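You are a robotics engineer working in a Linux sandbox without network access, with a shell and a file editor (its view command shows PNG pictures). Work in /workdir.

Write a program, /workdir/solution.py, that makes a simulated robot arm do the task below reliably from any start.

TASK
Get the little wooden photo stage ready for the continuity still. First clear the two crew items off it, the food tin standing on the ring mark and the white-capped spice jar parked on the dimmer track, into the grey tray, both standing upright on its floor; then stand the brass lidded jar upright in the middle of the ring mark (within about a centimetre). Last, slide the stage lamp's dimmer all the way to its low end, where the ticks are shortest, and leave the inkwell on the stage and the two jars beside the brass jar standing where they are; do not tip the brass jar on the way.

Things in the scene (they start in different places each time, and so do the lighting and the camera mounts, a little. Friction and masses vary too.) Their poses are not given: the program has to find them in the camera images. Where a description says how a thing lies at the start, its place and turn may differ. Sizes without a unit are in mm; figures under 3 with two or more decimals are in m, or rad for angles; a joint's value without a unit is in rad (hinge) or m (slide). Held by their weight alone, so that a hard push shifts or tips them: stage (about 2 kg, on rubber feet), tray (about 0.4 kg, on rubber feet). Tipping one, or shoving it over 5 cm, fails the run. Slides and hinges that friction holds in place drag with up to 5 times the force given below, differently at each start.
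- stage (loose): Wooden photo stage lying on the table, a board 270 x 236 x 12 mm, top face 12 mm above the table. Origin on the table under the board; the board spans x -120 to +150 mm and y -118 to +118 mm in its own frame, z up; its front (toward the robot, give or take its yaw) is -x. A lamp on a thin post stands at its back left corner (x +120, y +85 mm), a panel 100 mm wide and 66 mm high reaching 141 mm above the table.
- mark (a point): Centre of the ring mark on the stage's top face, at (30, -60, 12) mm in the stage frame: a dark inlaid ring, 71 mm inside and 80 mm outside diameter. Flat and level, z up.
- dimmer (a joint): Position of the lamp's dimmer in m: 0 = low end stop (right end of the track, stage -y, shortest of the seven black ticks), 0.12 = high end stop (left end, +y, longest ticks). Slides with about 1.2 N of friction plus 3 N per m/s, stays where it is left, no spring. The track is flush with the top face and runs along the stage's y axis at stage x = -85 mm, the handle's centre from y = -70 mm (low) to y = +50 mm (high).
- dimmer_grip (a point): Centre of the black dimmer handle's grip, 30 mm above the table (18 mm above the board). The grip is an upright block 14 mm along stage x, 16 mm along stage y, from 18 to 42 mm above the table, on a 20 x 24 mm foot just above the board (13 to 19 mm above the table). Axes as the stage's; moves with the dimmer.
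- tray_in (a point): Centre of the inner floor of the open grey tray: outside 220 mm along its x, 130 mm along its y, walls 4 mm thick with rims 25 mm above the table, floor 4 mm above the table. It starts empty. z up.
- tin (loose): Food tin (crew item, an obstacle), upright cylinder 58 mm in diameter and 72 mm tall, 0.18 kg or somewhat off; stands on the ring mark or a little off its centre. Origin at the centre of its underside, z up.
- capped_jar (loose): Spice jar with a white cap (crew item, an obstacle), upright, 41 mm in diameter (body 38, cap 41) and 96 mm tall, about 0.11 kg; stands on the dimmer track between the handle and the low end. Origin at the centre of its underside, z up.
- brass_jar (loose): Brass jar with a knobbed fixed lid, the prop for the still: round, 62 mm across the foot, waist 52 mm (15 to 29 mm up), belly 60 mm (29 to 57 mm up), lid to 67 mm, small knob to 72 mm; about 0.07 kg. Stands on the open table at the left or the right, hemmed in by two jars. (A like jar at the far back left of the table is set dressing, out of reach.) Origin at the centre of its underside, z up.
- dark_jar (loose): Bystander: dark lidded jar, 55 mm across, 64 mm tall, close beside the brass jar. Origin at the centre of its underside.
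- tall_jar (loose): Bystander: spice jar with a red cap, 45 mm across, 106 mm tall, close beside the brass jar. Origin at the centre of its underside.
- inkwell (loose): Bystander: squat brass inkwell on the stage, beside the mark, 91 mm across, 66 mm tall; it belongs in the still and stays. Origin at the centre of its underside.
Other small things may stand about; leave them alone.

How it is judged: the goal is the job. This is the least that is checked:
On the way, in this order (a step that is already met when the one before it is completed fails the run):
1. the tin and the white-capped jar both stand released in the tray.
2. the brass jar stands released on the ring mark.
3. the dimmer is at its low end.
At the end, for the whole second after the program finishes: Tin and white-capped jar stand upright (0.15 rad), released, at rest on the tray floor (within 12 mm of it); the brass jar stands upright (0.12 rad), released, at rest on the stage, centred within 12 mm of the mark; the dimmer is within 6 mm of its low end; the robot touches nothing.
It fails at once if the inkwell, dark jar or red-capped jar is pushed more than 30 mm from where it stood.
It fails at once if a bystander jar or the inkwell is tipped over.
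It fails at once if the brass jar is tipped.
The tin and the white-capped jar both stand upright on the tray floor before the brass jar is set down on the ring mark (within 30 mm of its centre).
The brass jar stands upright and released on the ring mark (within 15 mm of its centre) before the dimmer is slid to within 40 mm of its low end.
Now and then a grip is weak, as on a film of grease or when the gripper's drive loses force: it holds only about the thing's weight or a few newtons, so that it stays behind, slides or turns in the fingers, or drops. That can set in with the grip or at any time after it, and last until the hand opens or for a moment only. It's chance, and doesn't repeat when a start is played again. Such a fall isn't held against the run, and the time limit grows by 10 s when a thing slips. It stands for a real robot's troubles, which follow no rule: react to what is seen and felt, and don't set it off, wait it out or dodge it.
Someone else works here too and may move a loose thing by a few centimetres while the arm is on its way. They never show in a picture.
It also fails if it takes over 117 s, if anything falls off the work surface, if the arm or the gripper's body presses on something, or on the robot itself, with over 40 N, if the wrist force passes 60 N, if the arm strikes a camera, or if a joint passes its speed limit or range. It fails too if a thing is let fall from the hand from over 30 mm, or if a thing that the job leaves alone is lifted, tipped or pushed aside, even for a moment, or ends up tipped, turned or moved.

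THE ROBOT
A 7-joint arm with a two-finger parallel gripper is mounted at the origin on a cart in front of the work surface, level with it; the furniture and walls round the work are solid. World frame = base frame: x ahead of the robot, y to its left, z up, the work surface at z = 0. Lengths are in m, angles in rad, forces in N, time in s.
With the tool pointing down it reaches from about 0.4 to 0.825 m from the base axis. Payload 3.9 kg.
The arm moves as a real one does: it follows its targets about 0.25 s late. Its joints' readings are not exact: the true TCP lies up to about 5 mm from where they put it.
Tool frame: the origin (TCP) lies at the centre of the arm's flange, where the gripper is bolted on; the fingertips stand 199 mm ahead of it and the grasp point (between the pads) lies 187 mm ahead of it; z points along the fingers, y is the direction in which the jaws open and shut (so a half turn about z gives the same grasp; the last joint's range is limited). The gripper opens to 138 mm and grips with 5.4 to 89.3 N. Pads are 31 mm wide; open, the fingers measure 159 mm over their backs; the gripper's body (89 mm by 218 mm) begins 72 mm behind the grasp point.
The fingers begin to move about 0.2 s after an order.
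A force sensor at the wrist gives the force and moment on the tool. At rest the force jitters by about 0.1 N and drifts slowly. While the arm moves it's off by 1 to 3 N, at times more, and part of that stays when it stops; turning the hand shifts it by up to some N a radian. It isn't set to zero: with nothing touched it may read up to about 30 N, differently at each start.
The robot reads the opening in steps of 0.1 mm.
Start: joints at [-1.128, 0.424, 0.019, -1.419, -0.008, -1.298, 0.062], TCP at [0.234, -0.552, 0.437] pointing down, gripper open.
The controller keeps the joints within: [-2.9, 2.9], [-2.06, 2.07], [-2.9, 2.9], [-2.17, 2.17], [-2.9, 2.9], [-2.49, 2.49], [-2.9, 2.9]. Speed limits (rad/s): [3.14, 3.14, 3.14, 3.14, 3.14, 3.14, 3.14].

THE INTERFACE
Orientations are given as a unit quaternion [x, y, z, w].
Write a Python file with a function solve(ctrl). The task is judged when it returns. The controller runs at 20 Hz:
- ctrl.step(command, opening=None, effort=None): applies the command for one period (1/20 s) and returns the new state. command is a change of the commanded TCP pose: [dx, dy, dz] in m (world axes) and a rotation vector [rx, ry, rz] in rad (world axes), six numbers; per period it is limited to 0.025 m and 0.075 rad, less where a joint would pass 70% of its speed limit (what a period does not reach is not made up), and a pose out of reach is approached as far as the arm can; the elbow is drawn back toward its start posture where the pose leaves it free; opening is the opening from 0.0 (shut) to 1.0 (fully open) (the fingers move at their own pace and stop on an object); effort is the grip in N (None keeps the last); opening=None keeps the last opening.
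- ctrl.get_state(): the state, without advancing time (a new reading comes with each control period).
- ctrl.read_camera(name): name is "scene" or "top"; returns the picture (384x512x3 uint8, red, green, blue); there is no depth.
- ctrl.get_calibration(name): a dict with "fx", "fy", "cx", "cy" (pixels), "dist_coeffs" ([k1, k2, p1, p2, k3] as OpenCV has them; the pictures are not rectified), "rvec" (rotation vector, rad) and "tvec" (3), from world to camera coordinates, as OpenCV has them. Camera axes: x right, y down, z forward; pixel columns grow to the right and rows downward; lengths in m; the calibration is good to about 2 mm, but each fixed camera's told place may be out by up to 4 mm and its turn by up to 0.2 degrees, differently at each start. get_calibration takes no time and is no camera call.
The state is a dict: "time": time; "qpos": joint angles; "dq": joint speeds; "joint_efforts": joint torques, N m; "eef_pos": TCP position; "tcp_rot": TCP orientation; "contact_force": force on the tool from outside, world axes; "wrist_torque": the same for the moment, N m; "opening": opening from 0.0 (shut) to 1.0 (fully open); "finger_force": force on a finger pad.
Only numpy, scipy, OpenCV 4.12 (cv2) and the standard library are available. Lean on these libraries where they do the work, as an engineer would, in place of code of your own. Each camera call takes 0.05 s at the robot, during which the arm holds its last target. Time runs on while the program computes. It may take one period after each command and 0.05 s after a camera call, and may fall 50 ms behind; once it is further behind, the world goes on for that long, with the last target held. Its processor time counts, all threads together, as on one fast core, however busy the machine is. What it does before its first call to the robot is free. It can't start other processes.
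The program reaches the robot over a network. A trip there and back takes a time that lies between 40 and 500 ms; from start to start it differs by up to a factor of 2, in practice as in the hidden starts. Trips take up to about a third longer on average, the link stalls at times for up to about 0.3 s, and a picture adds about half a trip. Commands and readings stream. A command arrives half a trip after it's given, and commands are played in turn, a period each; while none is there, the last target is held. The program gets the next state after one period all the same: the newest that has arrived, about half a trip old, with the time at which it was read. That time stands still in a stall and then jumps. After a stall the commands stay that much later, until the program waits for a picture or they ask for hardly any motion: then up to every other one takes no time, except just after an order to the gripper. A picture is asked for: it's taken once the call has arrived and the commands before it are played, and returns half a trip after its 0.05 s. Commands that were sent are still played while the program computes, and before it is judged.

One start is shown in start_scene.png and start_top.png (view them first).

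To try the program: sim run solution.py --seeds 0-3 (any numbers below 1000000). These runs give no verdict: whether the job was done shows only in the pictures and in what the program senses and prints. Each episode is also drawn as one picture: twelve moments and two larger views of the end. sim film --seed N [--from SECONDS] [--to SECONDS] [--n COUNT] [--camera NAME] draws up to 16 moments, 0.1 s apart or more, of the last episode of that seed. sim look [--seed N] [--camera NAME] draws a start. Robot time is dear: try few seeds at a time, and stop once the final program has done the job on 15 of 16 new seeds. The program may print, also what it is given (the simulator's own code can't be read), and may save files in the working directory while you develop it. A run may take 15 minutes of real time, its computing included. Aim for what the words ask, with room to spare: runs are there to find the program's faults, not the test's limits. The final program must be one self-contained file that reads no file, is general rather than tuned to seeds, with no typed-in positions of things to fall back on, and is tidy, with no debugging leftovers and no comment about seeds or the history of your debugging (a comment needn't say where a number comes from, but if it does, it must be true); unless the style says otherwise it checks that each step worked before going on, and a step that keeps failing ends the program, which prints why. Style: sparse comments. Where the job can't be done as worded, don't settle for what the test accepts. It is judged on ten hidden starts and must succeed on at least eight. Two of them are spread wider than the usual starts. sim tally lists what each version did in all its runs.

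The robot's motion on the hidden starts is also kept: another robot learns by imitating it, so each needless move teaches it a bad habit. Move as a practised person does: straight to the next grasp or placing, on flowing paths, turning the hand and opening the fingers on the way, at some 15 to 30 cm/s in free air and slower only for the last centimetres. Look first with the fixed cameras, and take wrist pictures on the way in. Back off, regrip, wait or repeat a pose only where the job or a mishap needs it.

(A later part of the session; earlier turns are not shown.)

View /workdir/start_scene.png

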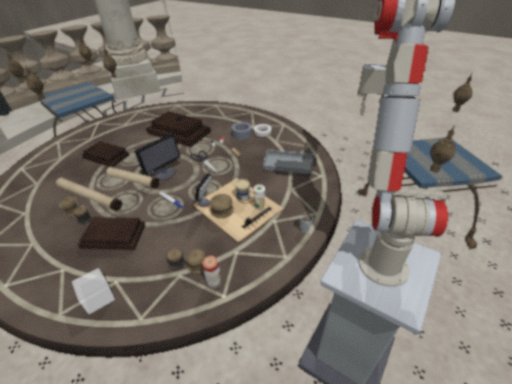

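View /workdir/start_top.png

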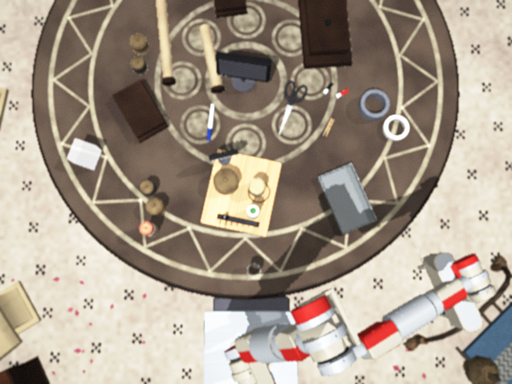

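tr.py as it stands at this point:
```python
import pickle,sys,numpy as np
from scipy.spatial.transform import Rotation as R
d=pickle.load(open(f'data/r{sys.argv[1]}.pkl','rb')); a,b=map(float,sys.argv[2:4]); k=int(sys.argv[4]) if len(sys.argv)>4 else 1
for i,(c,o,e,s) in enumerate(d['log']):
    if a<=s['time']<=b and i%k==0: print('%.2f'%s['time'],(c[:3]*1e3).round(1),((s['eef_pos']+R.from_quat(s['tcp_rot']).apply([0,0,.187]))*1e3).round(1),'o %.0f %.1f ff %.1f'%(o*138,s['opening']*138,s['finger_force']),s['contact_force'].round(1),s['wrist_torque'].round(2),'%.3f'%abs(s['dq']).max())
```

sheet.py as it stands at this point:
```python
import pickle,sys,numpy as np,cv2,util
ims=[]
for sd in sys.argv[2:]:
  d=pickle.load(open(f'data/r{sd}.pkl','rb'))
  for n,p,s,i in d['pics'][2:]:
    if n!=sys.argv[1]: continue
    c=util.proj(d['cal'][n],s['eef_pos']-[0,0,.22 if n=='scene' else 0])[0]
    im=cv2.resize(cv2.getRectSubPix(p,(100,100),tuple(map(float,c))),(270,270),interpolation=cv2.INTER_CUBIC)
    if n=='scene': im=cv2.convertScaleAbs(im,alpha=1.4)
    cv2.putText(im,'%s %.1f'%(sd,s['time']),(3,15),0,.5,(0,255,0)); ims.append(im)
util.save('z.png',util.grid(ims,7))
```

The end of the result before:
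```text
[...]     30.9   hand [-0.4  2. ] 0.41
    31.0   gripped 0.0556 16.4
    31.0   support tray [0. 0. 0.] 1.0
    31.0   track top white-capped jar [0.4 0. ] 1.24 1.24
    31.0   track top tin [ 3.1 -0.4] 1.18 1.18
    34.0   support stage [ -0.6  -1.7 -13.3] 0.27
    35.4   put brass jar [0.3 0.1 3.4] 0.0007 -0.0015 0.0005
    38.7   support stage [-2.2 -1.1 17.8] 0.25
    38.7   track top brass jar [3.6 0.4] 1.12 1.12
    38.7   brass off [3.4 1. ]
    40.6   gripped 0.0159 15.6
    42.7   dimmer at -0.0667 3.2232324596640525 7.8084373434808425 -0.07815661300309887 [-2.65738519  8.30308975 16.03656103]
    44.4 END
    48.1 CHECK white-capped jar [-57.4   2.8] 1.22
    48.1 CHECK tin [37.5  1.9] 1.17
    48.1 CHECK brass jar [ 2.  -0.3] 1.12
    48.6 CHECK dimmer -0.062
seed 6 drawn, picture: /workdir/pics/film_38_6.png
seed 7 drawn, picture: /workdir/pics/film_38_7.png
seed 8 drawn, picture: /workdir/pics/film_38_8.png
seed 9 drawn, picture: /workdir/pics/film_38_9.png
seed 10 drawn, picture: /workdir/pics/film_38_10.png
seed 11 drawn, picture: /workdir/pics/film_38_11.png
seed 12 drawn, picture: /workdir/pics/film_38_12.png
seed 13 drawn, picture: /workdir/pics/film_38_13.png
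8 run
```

```bash
cd /workdir; python3 tr.py 10 16.5 18.6 2; python3 tr.py 12 15.8 17.4 2;python3 tr.py 7 45.8 48 2; python3 tr.py 8 34.5 37 4; sim film --seed 10 --from 16.5 --to 20 --n 8; sim film --seed 7 --from 45 --to 47.2 --n 4; sim tally
python3 - <<'E'
import pickle,numpy as np,cv2,util
ims=[]
def add(sd,t,c,h=30,gain=1):
    d=pickle.load(open(f'data/r{sd}.pkl','rb')); n,p,s,i=min(d['pics'],key=lambda a:abs(a[2]['time']-t[1])+100*(a[0]!=t[0]))
    u=util.proj(d['cal'][n],[*c,.05])[0]
    im=cv2.convertScaleAbs(cv2.resize(cv2.getRectSubPix(p,(2*h,2*h),tuple(map(float,u))),(420,420),interpolation=cv2.INTER_CUBIC),alpha=gain); cv2.putText(im,f'{sd} {s["time"]:.1f}',(3,15),0,.6,(0,255,0)); ims.append(im)
for t in(0,28.6,45.8): add(7,('scene',t),(.516,-.346),30,1.8)
add(13,('scene',28.9),(.438,-.268),30,1.8)
add(11,('top',0),(.446,.36),18)
for t in(33.6,43,51.3): add(11,('top',t),(.595,-.174),18)
add(10,('top',20.1),(.66,-.1),50);add(10,('scene',22.9),(.66,-.1),50);add(12,('top',23.9),(.55,.05),50);add(12,('scene',21.9),(.55,.05),50)
util.save('z.png',util.grid(ims,4))
E
```

View /workdir/pics/z.png

```text
16.52 [0. 0. 0.] [ 659.8 -108.    84.4] o 94 94.0 ff 0.0 [ 4.5 23.5 13.7] [-0.32  0.55 -0.86] 0.191
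16.62 [0. 0. 0.] [ 659.8 -107.7   75.9] o 0 94.0 ff 0.0 [ 4.3 23.8 13.9] [-0.31  0.56 -0.85] 0.140
16.73 [0. 0. 0.] [ 659.7 -107.8   70.2] o 0 94.0 ff 0.0 [ 4.3 23.8 13.9] [-0.32  0.57 -0.86] 0.085
17.22 [0. 0. 0.] [ 660.  -108.7   64.3] o 0 57.2 ff 16.0 [ 4.5 24.  14.6] [-0.17  0.52 -0.86] 0.032
17.29 [0.  0.  0.5] [ 660.  -108.8   64.3] o 0 57.2 ff 16.0 [ 4.2 23.9 14.6] [-0.25  0.58 -0.86] 0.004
17.41 [-0.   0.   2.2] [ 660.  -108.8   64.3] o 0 57.2 ff 16.0 [ 4.3 23.9 14.9] [-0.23  0.58 -0.85] 0.002
17.49 [-0.   0.   5.2] [ 660.  -108.7   64.3] o 0 57.2 ff 16.0 [ 4.3 23.5 14.8] [-0.29  0.59 -0.85] 0.005
17.62 [-0.   0.   8.7] [ 660.  -108.7   64.3] o 0 57.2 ff 16.0 [ 4.2 23.5 14.7] [-0.3   0.59 -0.84] 0.002
17.71 [-0.   0.1 11.5] [ 660.  -108.8   64.3] o 0 57.2 ff 16.0 [ 4.3 23.8 14.8] [-0.23  0.55 -0.85] 0.009
17.81 [-0.2  0.6 12.1] [ 659.5 -108.7   64.3] o 0 57.2 ff 16.0 [ 6.1 23.4 14. ] [-0.31  0.27 -0.86] 0.068
17.88 [-0.6  2.2  9.8] [ 656.4 -108.3   64.4] o 0 57.2 ff 16.0 [ 5.8 23.  11.9] [-0.31  0.34 -0.84] 0.151
18.02 [-1.5  5.4  5.8] [ 650.5 -108.8   76.4] o 0 57.2 ff 16.0 [ 3.1 23.8 10.8] [-0.33  0.71 -0.84] 0.246
18.11 [-2.5  9.3  2.4] [ 655.5 -111.    94.8] o 0 56.5 ff 15.9 [ 3.6 23.  12.6] [-0.33  0.54 -0.85] 0.238
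18.18 [0.  0.  0.3] [ 657.2 -112.3  111.3] o 0 19.4 ff 0.0 [ 4.1 23.  13.7] [-0.36  0.56 -0.84] 0.441
18.31 [0. 0. 1.] [ 656.4 -112.5  137.4] o 0 1.4 ff 0.0 [ 3.6 23.1 14.2] [-0.29  0.51 -0.84] 0.358
18.42 [0.  0.  2.5] [ 653.9 -111.6  156. ] o 0 0.4 ff 0.0 [ 4.8 21.9 14.2] [-0.47  0.5  -0.86] 0.236
18.51 [0.  0.  3.1] [ 650.9 -101.8  167.9] o 0 0.4 ff 0.0 [ 4.8 19.9 13.8] [-0.46  0.58 -0.84] 0.203
18.59 [0.  0.  1.9] [650.5 -83.9 175.5] o 0 0.4 ff 0.0 [ 3.7 27.3 12.8] [ 0.03  0.6  -0.85] 0.254
16.13 [0.  0.  0.3] [550.1  54.3  64.2] o 0 57.2 ff 16.0 [ 4.9 17.7 -4. ] [-0.81  0.38  0.66] 0.004
16.22 [0.  0.  1.2] [550.2  54.3  64.2] o 0 57.2 ff 16.0 [ 4.8 17.7 -3.3] [-0.83  0.4   0.66] 0.002
16.32 [0.  0.  3.5] [550.2  54.3  64.2] o 0 57.2 ff 16.0 [ 4.9 17.8 -3. ] [-0.8   0.39  0.66] 0.003
16.43 [0. 0. 7.] [550.1  54.3  64.2] o 0 57.2 ff 16.0 [ 4.8 17.8 -3.1] [-0.82  0.4   0.65] 0.002
16.52 [ 0.   0.  10.3] [550.2  54.3  64.2] o 0 57.2 ff 16.0 [ 4.9 18.2 -3.3] [-0.72  0.38  0.67] 0.003
16.63 [ 0.   0.  12.5] [548.2  54.1  64.3] o 0 57.2 ff 16.0 [ 6.8 18.3 -6. ] [-0.82  0.12  0.67] 0.167
16.73 [ 0.   0.1 13.2] [542.3  53.5  68.6] o 0 57.2 ff 16.0 [ 6.2 17.3 -7.7] [-0.8   0.42  0.68] 0.364
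16.82 [ 0.1  0.5 12.5] [542.3  53.8  81.7] o 0 57.2 ff 16.0 [ 3.8 18.  -5.9] [-0.79  0.42  0.67] 0.287
16.92 [0.3 2.2 9.9] [547.   54.5 100.9] o 0 43.2 ff 0.0 [ 7.  18.3 -4.2] [-0.76  0.23  0.68] 0.422
17.03 [0. 0. 0.] [547.5  54.4 126.4] o 0 4.3 ff 0.0 [ 5.  17.  -4.9] [-0.8   0.39  0.67] 0.511
17.12 [0. 0. 0.] [548.   54.9 148. ] o 0 0.7 ff 0.0 [ 4.9 17.7 -4.7] [-0.79  0.38  0.66] 0.531
17.23 [0. 0. 0.] [548.9  55.8 170.5] o 0 0.4 ff 0.0 [ 5.3 18.7 -3. ] [-0.82  0.37  0.68] 0.406
17.32 [0. 0. 0.] [549.1  56.5 184.8] o 0 0.4 ff 0.0 [ 5.  18.4 -3.7] [-0.81  0.37  0.68] 0.241
45.87 [ 0.  -0.  -0.3] [ 464.8 -304.    80.5] o 96 96.1 ff 0.0 [  3.6 -13.4   1.5] [-0.31 -0.14 -0.16] 0.074
46.00 [ 0.   0.  -1.1] [ 464.7 -304.3   79.1] o 96 96.1 ff 0.0 [  3.5 -13.    1.8] [-0.3  -0.12 -0.15] 0.027
46.11 [ 0.   0.  -3.2] [ 464.6 -304.5   78.6] o 96 96.1 ff 0.0 [  3.6 -12.9   1.5] [-0.31 -0.15 -0.14] 0.012
46.19 [ 0.   0.  -5.5] [ 464.6 -304.6   78.4] o 96 96.1 ff 0.0 [  3.5 -13.    1.4] [-0.31 -0.13 -0.15] 0.007
46.32 [ 0.   0.  -6.7] [ 464.6 -304.6   78.2] o 96 96.1 ff 0.0 [  3.5 -13.1   1.1] [-0.29 -0.12 -0.15] 0.057
46.41 [ 0.  0. -7.] [ 464.7 -304.6   77.6] o 96 96.1 ff 0.0 [  3.6 -13.1   1.7] [-0.31 -0.12 -0.15] 0.112
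46.51 [ 0.  0. -7.] [ 464.9 -304.5   75.5] o 96 96.1 ff 0.0 [  4.2 -13.2   1.6] [-0.3  -0.13 -0.15] 0.149
46.61 [ 0.   0.  -6.6] [ 465.9 -304.9   70.9] o 96 96.1 ff 0.0 [  4.2 -13.2   1.5] [-0.29 -0.12 -0.14] 0.178
46.71 [ 0.   0.  -5.7] [ 468.1 -306.1   63.6] o 96 96.1 ff 0.0 [  3.6 -13.5   1.9] [-0.3  -0.11 -0.15] 0.219
46.80 [ 0.   0.  -4.1] [ 469.1 -306.6   54. ] o 96 96.1 ff 0.0 [  4.3 -12.7   2.2] [-0.32 -0.16 -0.16] 0.240
46.90 [ 0.   0.  -2.4] [ 467.4 -305.4   40.3] o 96 96.1 ff 0.0 [  2.2 -12.6   1.3] [-0.29 -0.12 -0.16] 0.281
47.01 [ 0.  -0.   0.3] [ 473.  -309.9   33.7] o 96 95.9 ff 19.9 [ -2.8 -14.4  42.2] [ 1.47 -1.23 -0.16] 0.485
34.62 [ 0.   0.  -0.4] [613.8  49.9  70.8] o 0 55.4 ff 4.5 [ 1.8  1.6 10.2] [ 0.02  0.19 -0.02] 0.143
34.82 [0. 0. 0.] [613.8  50.2  60. ] o 0 55.4 ff 4.5 [ 1.8  1.6 11.1] [ 0.02  0.19 -0.01] 0.082
35.02 [0. 0. 0.] [614.   50.4  55.1] o 0 55.2 ff 4.5 [ 2.2  1.4 11.4] [ 0.03  0.2  -0.02] 0.024
35.22 [0. 0. 0.] [614.1  49.7  54.1] o 0 55.2 ff 4.5 [ 2.1  1.7 12.2] [ 0.04  0.21 -0.02] 0.011
35.42 [ 0.  0. -0.] [614.1  49.2  53.7] o 0 55.2 ff 4.5 [ 1.9  1.5 12.4] [ 0.05  0.2  -0.03] 0.004
35.62 [ 0.   0.  -0.2] [614.   49.1  53.5] o 0 55.2 ff 4.5 [ 2.   1.5 12.2] [ 0.06  0.2  -0.02] 0.005
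35.83 [ 0.   0.  -0.4] [614.   49.1  53.4] o 0 55.2 ff 4.5 [ 2.2  1.5 12.3] [ 0.05  0.21 -0.02] 0.005
36.02 [ 0.   0.  -0.4] [614.   49.1  53.1] o 0 55.2 ff 4.5 [ 1.9  1.4 12.4] [ 0.03  0.21 -0.03] 0.015
36.23 [ 0.   0.  -0.3] [613.9  49.   51.8] o 0 55.2 ff 4.5 [ 1.9  1.5 12.2] [ 0.01  0.2  -0.03] 0.015
36.42 [ 0.   0.  -0.1] [614.   49.   50.4] o 0 55.2 ff 4.5 [ 2.   1.3 12. ] [-0.    0.19 -0.03] 0.014
36.62 [0. 0. 0.] [614.   49.1  49. ] o 84 55.2 ff 4.5 [ 1.8  1.1 12. ] [-0.01  0.18 -0.04] 0.009
36.83 [0. 0. 0.] [614.   49.1  48.3] o 84 55.2 ff 4.5 [ 1.8  1.1 12. ] [-0.03  0.18 -0.03] 0.006
picture: /workdir/pics/part_0_10.png
picture: /workdir/pics/part_1_7.png
version 1, grab.py: 2 runs, on seeds 0-1; peak wrist force 0 N, highest fall 0 mm, largest shift of a thing to be left alone 0 mm
version 2, grab.py: 20 runs, on seeds 0-19; peak wrist force 0 N, highest fall 0 mm, largest shift of a thing to be left alone 0 mm
version 3, probe.py: 1 runs, on seeds 0; peak wrist force 2 N, highest fall 0 mm, largest shift of a thing to be left alone 0 mm
version 4, dev.py: 3 runs, on seeds 0-2; peak wrist force 30 N, highest fall 0 mm, largest shift of a thing to be left alone 0 mm
version 5, dev.py: 4 runs, on seeds 2-5; peak wrist force 23 N, highest fall 0 mm, largest shift of a thing to be left alone 0 mm
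version 6, dev.py: 8 runs, on seeds 6-13; peak wrist force 52 N, highest fall 0 mm, largest shift of a thing to be left alone 96 mm
The program as it stands hasn't run.
```

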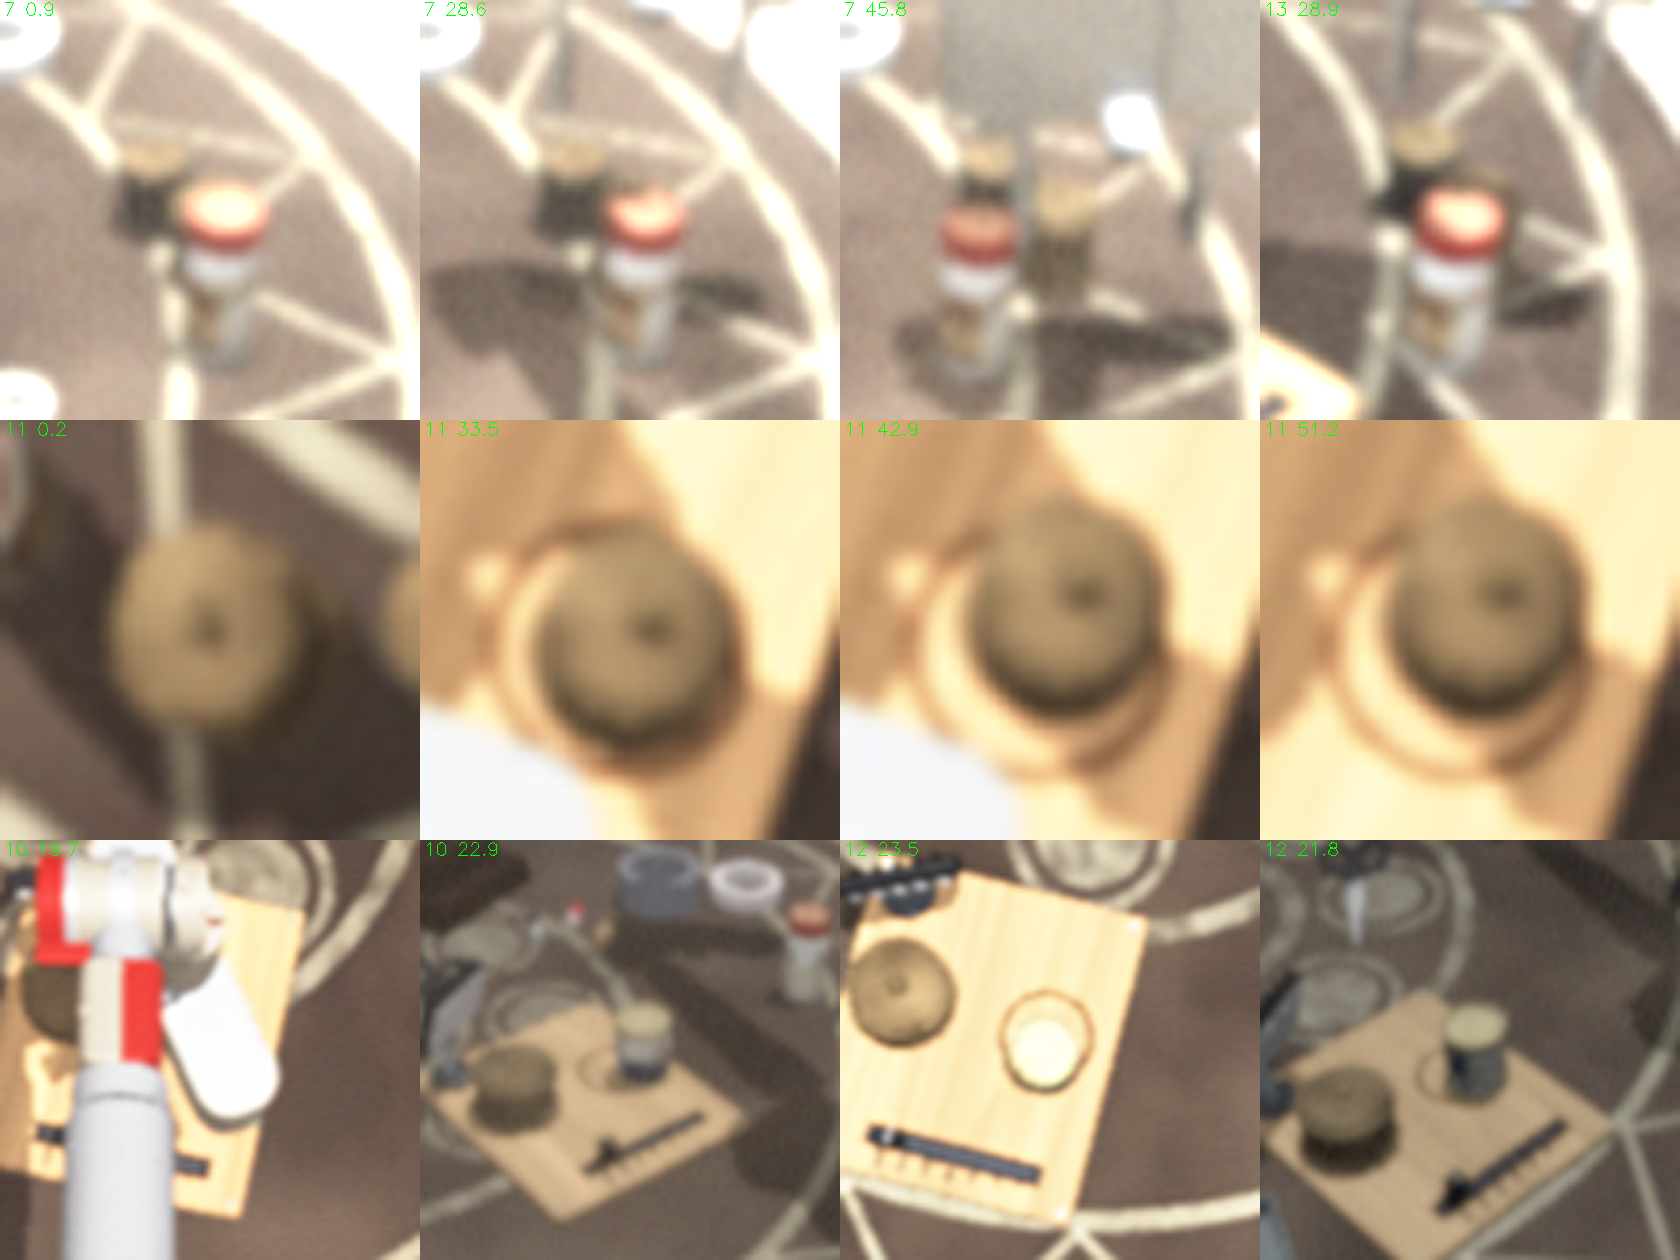

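```bash
cd /workdir; cat > pl.py <<'E'
import pickle,sys,numpy as np,cv2
from scipy.spatial.transform import Rotation as R
def series(sd):
    d=pickle.load(open(f'data/r{sd}.pkl','rb')); L=d['log']
    t=np.array([s['time'] for *_,s in L]); P=np.array([s['eef_pos']+R.from_quat(s['tcp_rot']).apply([0,0,.187]) for *_,s in L]); T=np.array([s['eef_pos'] for *_,s in L])
    C=np.cumsum([c[:3] for c,*_ in L],0)+[.234,-.552,.25]
    return t,P,T,C,L
if __name__=='__main__':
    t,P,T,C,L=series(sys.argv[1]); a,b=map(float,sys.argv[2:4])
    for i in np.where((t>a)&(t<b))[0][::int(sys.argv[4])]: print('%.2f'%t[i],'cmd',(C[i]*1e3).round(1),'tip',(P[i]*1e3).round(1),'flange',(T[i,:2]*1e3).round(1),L[i][3]['qpos'].round(3),L[i][3]['contact_force'].round(1),round(L[i][3]['opening']*138))
E
python3 pl.py 11 25.3 27 2; echo; python3 pl.py 11 28.4 32.2 2;  python3 tr.py 8 9.35 9.46;python3 tr.py 9 9.05 9.16;python3 tr.py 13 8.95 9.06; python3 tr.py 8 30 34 6
```

```text
25.35 cmd [452.4 365.1  42.8] tip [452.3 365.   43.2] flange [452.4 364.6] [ 0.697  0.587  0.054 -1.731 -0.039 -0.824  2.025] [-10.8   6.1  -7.6] 57
25.46 cmd [452.4 365.1  43.6] tip [452.3 365.   43.2] flange [452.4 364.6] [ 0.697  0.587  0.054 -1.731 -0.039 -0.823  2.025] [-10.8   6.3  -6.9] 57
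25.54 cmd [452.4 365.1  47. ] tip [452.3 365.   43.2] flange [452.4 364.6] [ 0.698  0.587  0.053 -1.731 -0.038 -0.823  2.024] [-10.8   6.3  -6.1] 57
25.64 cmd [452.4 365.1  55.7] tip [452.3 365.   43.2] flange [452.3 364.6] [ 0.699  0.587  0.051 -1.731 -0.037 -0.823  2.023] [-10.6   6.4  -5.6] 57
25.76 cmd [452.4 365.1  71.4] tip [452.3 365.   43.2] flange [452.3 364.5] [ 0.7    0.587  0.049 -1.731 -0.035 -0.822  2.022] [-10.6   6.4  -5.9] 57
25.86 cmd [452.4 365.1  93.3] tip [452.3 365.   43.2] flange [452.2 364.4] [ 0.702  0.587  0.047 -1.731 -0.033 -0.822  2.02 ] [-10.5   6.3  -6.1] 57
25.95 cmd [452.4 364.9 118.5] tip [449.3 362.5  44. ] flange [450.8 363.3] [ 0.703  0.586  0.046 -1.731 -0.031 -0.834  2.019] [-11.    7.6 -10.4] 57
26.06 cmd [452.8 363.6 142.9] tip [447.7 360.6  55.3] flange [450.3 362.6] [ 0.704  0.572  0.044 -1.721 -0.029 -0.867  2.017] [-12.    6.5 -10.3] 57
26.14 cmd [454.2 358.8 161.9] tip [451.4 363.7  70.5] flange [452.3 364.1] [ 0.704  0.553  0.043 -1.707 -0.027 -0.887  2.015] [-10.6   6.7  -8.3] 57
26.25 cmd [457.3 347.4 173. ] tip [452.1 364.4  92.9] flange [452.7 364.5] [ 0.704  0.526  0.042 -1.686 -0.024 -0.933  2.013] [-10.8   5.6  -9.1] 57
26.35 cmd [462.6 328.5 177.4] tip [452.5 364.3 115.5] flange [452.9 364.2] [ 0.704  0.5    0.042 -1.664 -0.022 -0.98   2.01 ] [-9.9  6.8 -8.8] 57
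26.45 cmd [469.3 304.6 178.6] tip [452.6 363.4 136.9] flange [452.8 363. ] [ 0.703  0.475  0.041 -1.643 -0.019 -1.024  2.005] [-12.    6.8  -5.9] 57
26.55 cmd [476.4 279.1 178.8] tip [454.3 357.1 153.7] flange [454.4 356.6] [ 0.696  0.454  0.037 -1.63  -0.016 -1.057  1.996] [-11.4   7.3  -7.5] 57
26.65 cmd [483.7 253.4 178.8] tip [457.6 344.8 165.2] flange [457.8 344.4] [ 0.68   0.436  0.03  -1.627 -0.012 -1.078  1.98 ] [-11.4   6.6  -7. ] 57
26.75 cmd [490.9 227.6 178.8] tip [464.8 327.7 174.3] flange [464.6 327.1] [ 0.657  0.42   0.019 -1.627 -0.007 -1.092  1.958] [-10.7   8.1  -7. ] 57
26.85 cmd [498.1 201.8 178.8] tip [474.  306.9 178.9] flange [472.5 305.6] [ 0.628  0.406  0.006 -1.637 -0.002 -1.088  1.93 ] [-11.3   7.6  -6.6] 57
26.95 cmd [505.3 176.  178.8] tip [478.3 280.4 179.7] flange [478.3 280.2] [ 0.595  0.395 -0.008 -1.653  0.005 -1.093  1.898] [-11.6   6.9  -9.1] 57

28.45 cmd [ 601.5 -167.7  145.9] tip [ 580.5 -104.3  181.7] flange [ 580.7 -104.7] [-0.038  0.479 -0.126 -1.527  0.066 -1.141  1.388] [-11.1   8.1  -9.7] 57
28.52 cmd [ 601.9 -169.1  126.8] tip [ 585.4 -123.1  180.6] flange [ 585.3 -123.2] [-0.069  0.494 -0.126 -1.506  0.067 -1.145  1.372] [-11.7   7.7  -7.3] 57
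28.65 cmd [ 601.9 -169.4  112. ] tip [ 591.1 -153.1  174.7] flange [ 590.3 -152.7] [-0.117  0.519 -0.125 -1.482  0.067 -1.141  1.352] [-11.4   7.1  -8.1] 57
28.76 cmd [ 602.  -169.4  103.7] tip [ 593.3 -169.3  162.2] flange [ 593.  -168.2] [-0.14   0.542 -0.126 -1.477  0.066 -1.124  1.342] [-12.3   4.1  -8. ] 57
28.86 cmd [ 602.  -169.4  100.6] tip [ 600.9 -166.4  147.1] flange [ 600.2 -166.8] [-0.148  0.564 -0.11  -1.478  0.069 -1.101  1.335] [-10.3   7.   -7.7] 57
28.95 cmd [ 602.  -169.4   99.8] tip [ 607.3 -163.   133. ] flange [ 605.2 -163.2] [-0.145  0.581 -0.104 -1.486  0.069 -1.067  1.332] [-7.3  6.  -8.9] 57
29.40 cmd [ 602.  -169.4   99. ] tip [ 601.5 -172.6  101.7] flange [ 601.3 -173. ] [-0.171  0.611 -0.09  -1.521  0.063 -1.012  1.333] [-11.    6.5  -8.6] 57
29.50 cmd [ 602.  -169.4   95.8] tip [ 602.1 -170.3  100.9] flange [ 601.9 -170.9] [-0.168  0.611 -0.088 -1.522  0.063 -1.011  1.334] [-11.3   6.6  -8.3] 57
29.60 cmd [ 602.  -169.4   88.5] tip [ 602.5 -168.8  100.5] flange [ 602.3 -169.3] [-0.166  0.612 -0.087 -1.522  0.062 -1.01   1.334] [-11.1   6.4  -8.4] 57
29.70 cmd [ 602.  -169.4   78.2] tip [ 602.8 -167.7   99.9] flange [ 602.6 -168.1] [-0.165  0.612 -0.086 -1.523  0.061 -1.008  1.335] [-11.2   6.4  -8.4] 57
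29.80 cmd [ 602.  -169.4   68.9] tip [ 603.1 -166.9   98.3] flange [ 602.9 -167.2] [-0.165  0.613 -0.083 -1.525  0.059 -1.005  1.336] [-10.8   7.2  -8. ] 57
29.90 cmd [ 602.  -169.4   62.2] tip [ 603.3 -166.3   94.1] flange [ 603.1 -166.6] [-0.166  0.617 -0.08  -1.53   0.058 -0.996  1.338] [-10.4   7.   -7.9] 57
30.00 cmd [ 602.  -169.4   57.5] tip [ 603.1 -166.5   87. ] flange [ 603.  -166.9] [-0.169  0.624 -0.077 -1.537  0.057 -0.982  1.339] [-10.5   7.6  -7.9] 57
30.11 cmd [ 602.  -169.4   54.6] tip [ 602.4 -168.3   77.8] flange [ 602.4 -168.7] [-0.174  0.634 -0.074 -1.545  0.055 -0.964  1.34 ] [-11.2   7.2  -8.4] 57
30.21 cmd [ 602.  -169.4   53.5] tip [ 602.  -169.4   70. ] flange [ 602.1 -169.8] [-0.178  0.643 -0.07  -1.552  0.054 -0.949  1.34 ] [-11.5   7.   -9.2] 57
30.29 cmd [ 602.  -169.4   53.3] tip [ 601.8 -170.1   64.7] flange [ 601.9 -170.4] [-0.18   0.649 -0.068 -1.557  0.053 -0.938  1.341] [-11.4   6.6  -8.5] 57
30.40 cmd [ 602.  -169.4   53.3] tip [ 601.7 -170.5   59.5] flange [ 601.8 -170.9] [-0.183  0.654 -0.064 -1.562  0.051 -0.928  1.343] [-10.5   7.   -8.8] 57
30.51 cmd [ 602.  -169.4   53.3] tip [ 601.8 -170.6   56.4] flange [ 601.8 -170.9] [-0.185  0.657 -0.061 -1.565  0.049 -0.921  1.344] [-11.2   7.1  -8.9] 57
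30.60 cmd [ 602.  -169.4   53.3] tip [ 602.  -170.5   55.6] flange [ 601.9 -170.7] [-0.186  0.658 -0.059 -1.566  0.047 -0.919  1.345] [-11.    7.1  -5.1] 57
30.71 cmd [ 602.  -169.4   53.3] tip [ 601.9 -170.5   55.6] flange [ 602.  -170.7] [-0.187  0.658 -0.057 -1.566  0.045 -0.919  1.347] [-11.1   6.8  -1.7] 57
30.77 cmd [ 602.  -169.4   53.3] tip [ 601.9 -170.5   55.6] flange [ 602.  -170.7] [-0.188  0.657 -0.055 -1.566  0.044 -0.919  1.348] [-11.6   7.   -0.1] 57
30.91 cmd [ 602.  -169.4   53.3] tip [ 601.9 -170.5   55.5] flange [ 602.1 -170.7] [-0.19   0.657 -0.053 -1.567  0.041 -0.92   1.35 ] [-12.1   7.1   2.5] 57
31.00 cmd [ 602.  -169.4   53.3] tip [ 602.3 -169.9   53. ] flange [ 602.1 -170.3] [-0.191  0.659 -0.05  -1.57   0.041 -0.913  1.351] [-10.6   6.6  -9.6] 68
31.09 cmd [ 602.  -169.4   54.1] tip [ 602.2 -169.8   53.4] flange [ 602.1 -170.1] [-0.192  0.658 -0.048 -1.57   0.039 -0.914  1.352] [-10.9   6.7  -7.1] 81
31.20 cmd [ 602.  -169.4   57.5] tip [ 602.4 -169.6   53.2] flange [ 602.3 -170. ] [-0.193  0.659 -0.046 -1.57   0.038 -0.914  1.353] [-11.5   6.9  -7.3] 84
31.31 cmd [ 601.9 -169.4   66.1] tip [ 602.6 -169.7   52.7] flange [ 602.4 -170. ] [-0.195  0.659 -0.044 -1.571  0.036 -0.912  1.355] [-11.2   6.4  -8.3] 84
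31.38 cmd [ 601.8 -169.2   81. ] tip [ 602.4 -169.6   52.5] flange [ 602.3 -169.9] [-0.196  0.659 -0.042 -1.571  0.035 -0.912  1.355] [-11.4   6.7  -8. ] 84
31.48 cmd [ 601.2 -168.1   99.1] tip [ 602.  -169.5   52.6] flange [ 602.2 -169.9] [-0.197  0.659 -0.041 -1.571  0.034 -0.914  1.357] [-11.1   6.7  -7.7] 84
31.61 cmd [ 599.5 -164.9  114. ] tip [ 598.5 -168.6   55. ] flange [ 600.4 -169.5] [-0.198  0.655 -0.038 -1.571  0.032 -0.927  1.358] [-10.8   6.8  -8.5] 84
31.70 cmd [ 595.7 -158.2  122.1] tip [ 596.1 -168.1   63.6] flange [ 598.9 -169.1] [-0.199  0.642 -0.037 -1.568  0.03  -0.947  1.359] [-11.3   7.2  -8.9] 84
31.80 cmd [ 590.2 -148.1  125.1] tip [ 596.6 -168.    79.3] flange [ 599.1 -168.9] [-0.2    0.623 -0.034 -1.556  0.026 -0.977  1.358] [-11.1   6.5  -7.2] 84
31.88 cmd [ 583.7 -136.4  125.7] tip [ 599.4 -168.    93.5] flange [ 600.  -168.5] [-0.202  0.606 -0.03  -1.546  0.023 -0.993  1.35 ] [-11.7   6.5  -8.5] 84
32.00 cmd [ 576.9 -124.2  125.8] tip [ 598.5 -165.7  109.7] flange [ 598.1 -166. ] [-0.206  0.581 -0.019 -1.543  0.015 -1.016  1.32 ] [-10.3   5.8  -8.4] 84
32.11 cmd [ 570.1 -111.9  125.8] tip [ 596.7 -160.8  121.5] flange [ 595.6 -160.8] [-0.208  0.559 -0.004 -1.546  0.004 -1.031  1.271] [-11.1   6.4  -5.6] 71
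9.36 [ 1.6 -9.8 -2.1] [ 577.2 -222.1  172.9] o 0 39.5 ff 16.0 [ 0.1  1.8 11.7] [ 0.21 -0.05 -0.01] 0.414
9.41 [ 1.3 -7.9 -3.5] [ 579.1 -235.8  173. ] o 0 39.5 ff 16.0 [0.5 0.8 9.9] [ 0.21 -0.05  0.01] 0.430
9.46 [ 1.  -5.9 -5. ] [ 581.  -249.6  173. ] o 0 39.5 ff 16.0 [-1.   1.1  9.5] [ 0.21 -0.04  0.01] 0.447
9.05 [ -3.9 -10.9  -1.1] [ 552.4 -205.5  178.9] o 0 39.3 ff 16.0 [ -7.4  -5.6 -13.1] [-0.17 -0.05  0.13] 0.488
9.08 [-3.4 -9.4 -2.1] [ 549.1 -214.   179. ] o 0 39.3 ff 16.0 [ -8.2  -5.  -12.6] [-0.17 -0.06  0.13] 0.486
8.97 [ 1.8 13.4 -0. ] [497.9 104.9 171.7] o 0 40.0 ff 16.0 [-5.7 31.2  7.4] [ 0.28  0.11 -0.27] 0.516
9.05 [ 1.8 13.3 -0. ] [500.6 124.8 171.8] o 0 40.0 ff 16.0 [-2.3 31.4  8.1] [ 0.28  0.1  -0.28] 0.500
30.64 [ 0.  -0.   3.5] [381.3 357.8  42.6] o 0 55.0 ff 15.9 [ 2.2  1.9 14.3] [ 0.07  0.19 -0.03] 0.019
30.95 [ 0.  -0.  12.4] [380.6 356.1  43.6] o 0 55.0 ff 16.0 [ 1.7  1.5 10.9] [-0.    0.22 -0.02] 0.114
31.24 [ 3.  -3.9  6.5] [384.  355.3  78.4] o 0 55.0 ff 16.0 [ 1.1  1.4 10.9] [ 0.03  0.18 -0.03] 0.450
31.54 [  7.9 -10.6   0.1] [386.1 354.2 142.6] o 0 55.0 ff 16.0 [ 4.1  1.2 11.8] [ 0.03  0.18 -0.03] 0.410
31.85 [  8.1 -10.8   0. ] [412.4 319.  173.1] o 0 55.0 ff 16.0 [ 1.9  2.9 11.6] [ 0.06  0.22 -0.03] 0.475
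32.15 [  8.1 -10.8  -0. ] [458.5 258.7 181.1] o 0 55.0 ff 16.0 [ 1.7  1.8 10.3] [ 0.03  0.2  -0.03] 0.541
32.45 [  8.  -10.7  -0.1] [506.8 194.6 181.9] o 0 55.0 ff 16.0 [ 2.3  1.3 10.7] [ 0.02  0.19 -0.02] 0.511
32.73 [ 3.2 -4.2 -6. ] [552.6 133.7 182. ] o 0 55.4 ff 4.5 [ 2.1  0.6 12.6] [ 0.01  0.19 -0.03] 0.451
33.05 [ 0.  -0.1 -6.8] [597.4  68.3 174.8] o 0 55.4 ff 4.5 [ 3.6  1.6 13. ] [ 0.01  0.17 -0.01] 0.327
33.33 [ 0.  -0.  -0.3] [616.7  53.5 137.2] o 0 55.4 ff 4.5 [ 4.1  2.1 10. ] [ 0.02 -0.12 -0.02] 0.297
```

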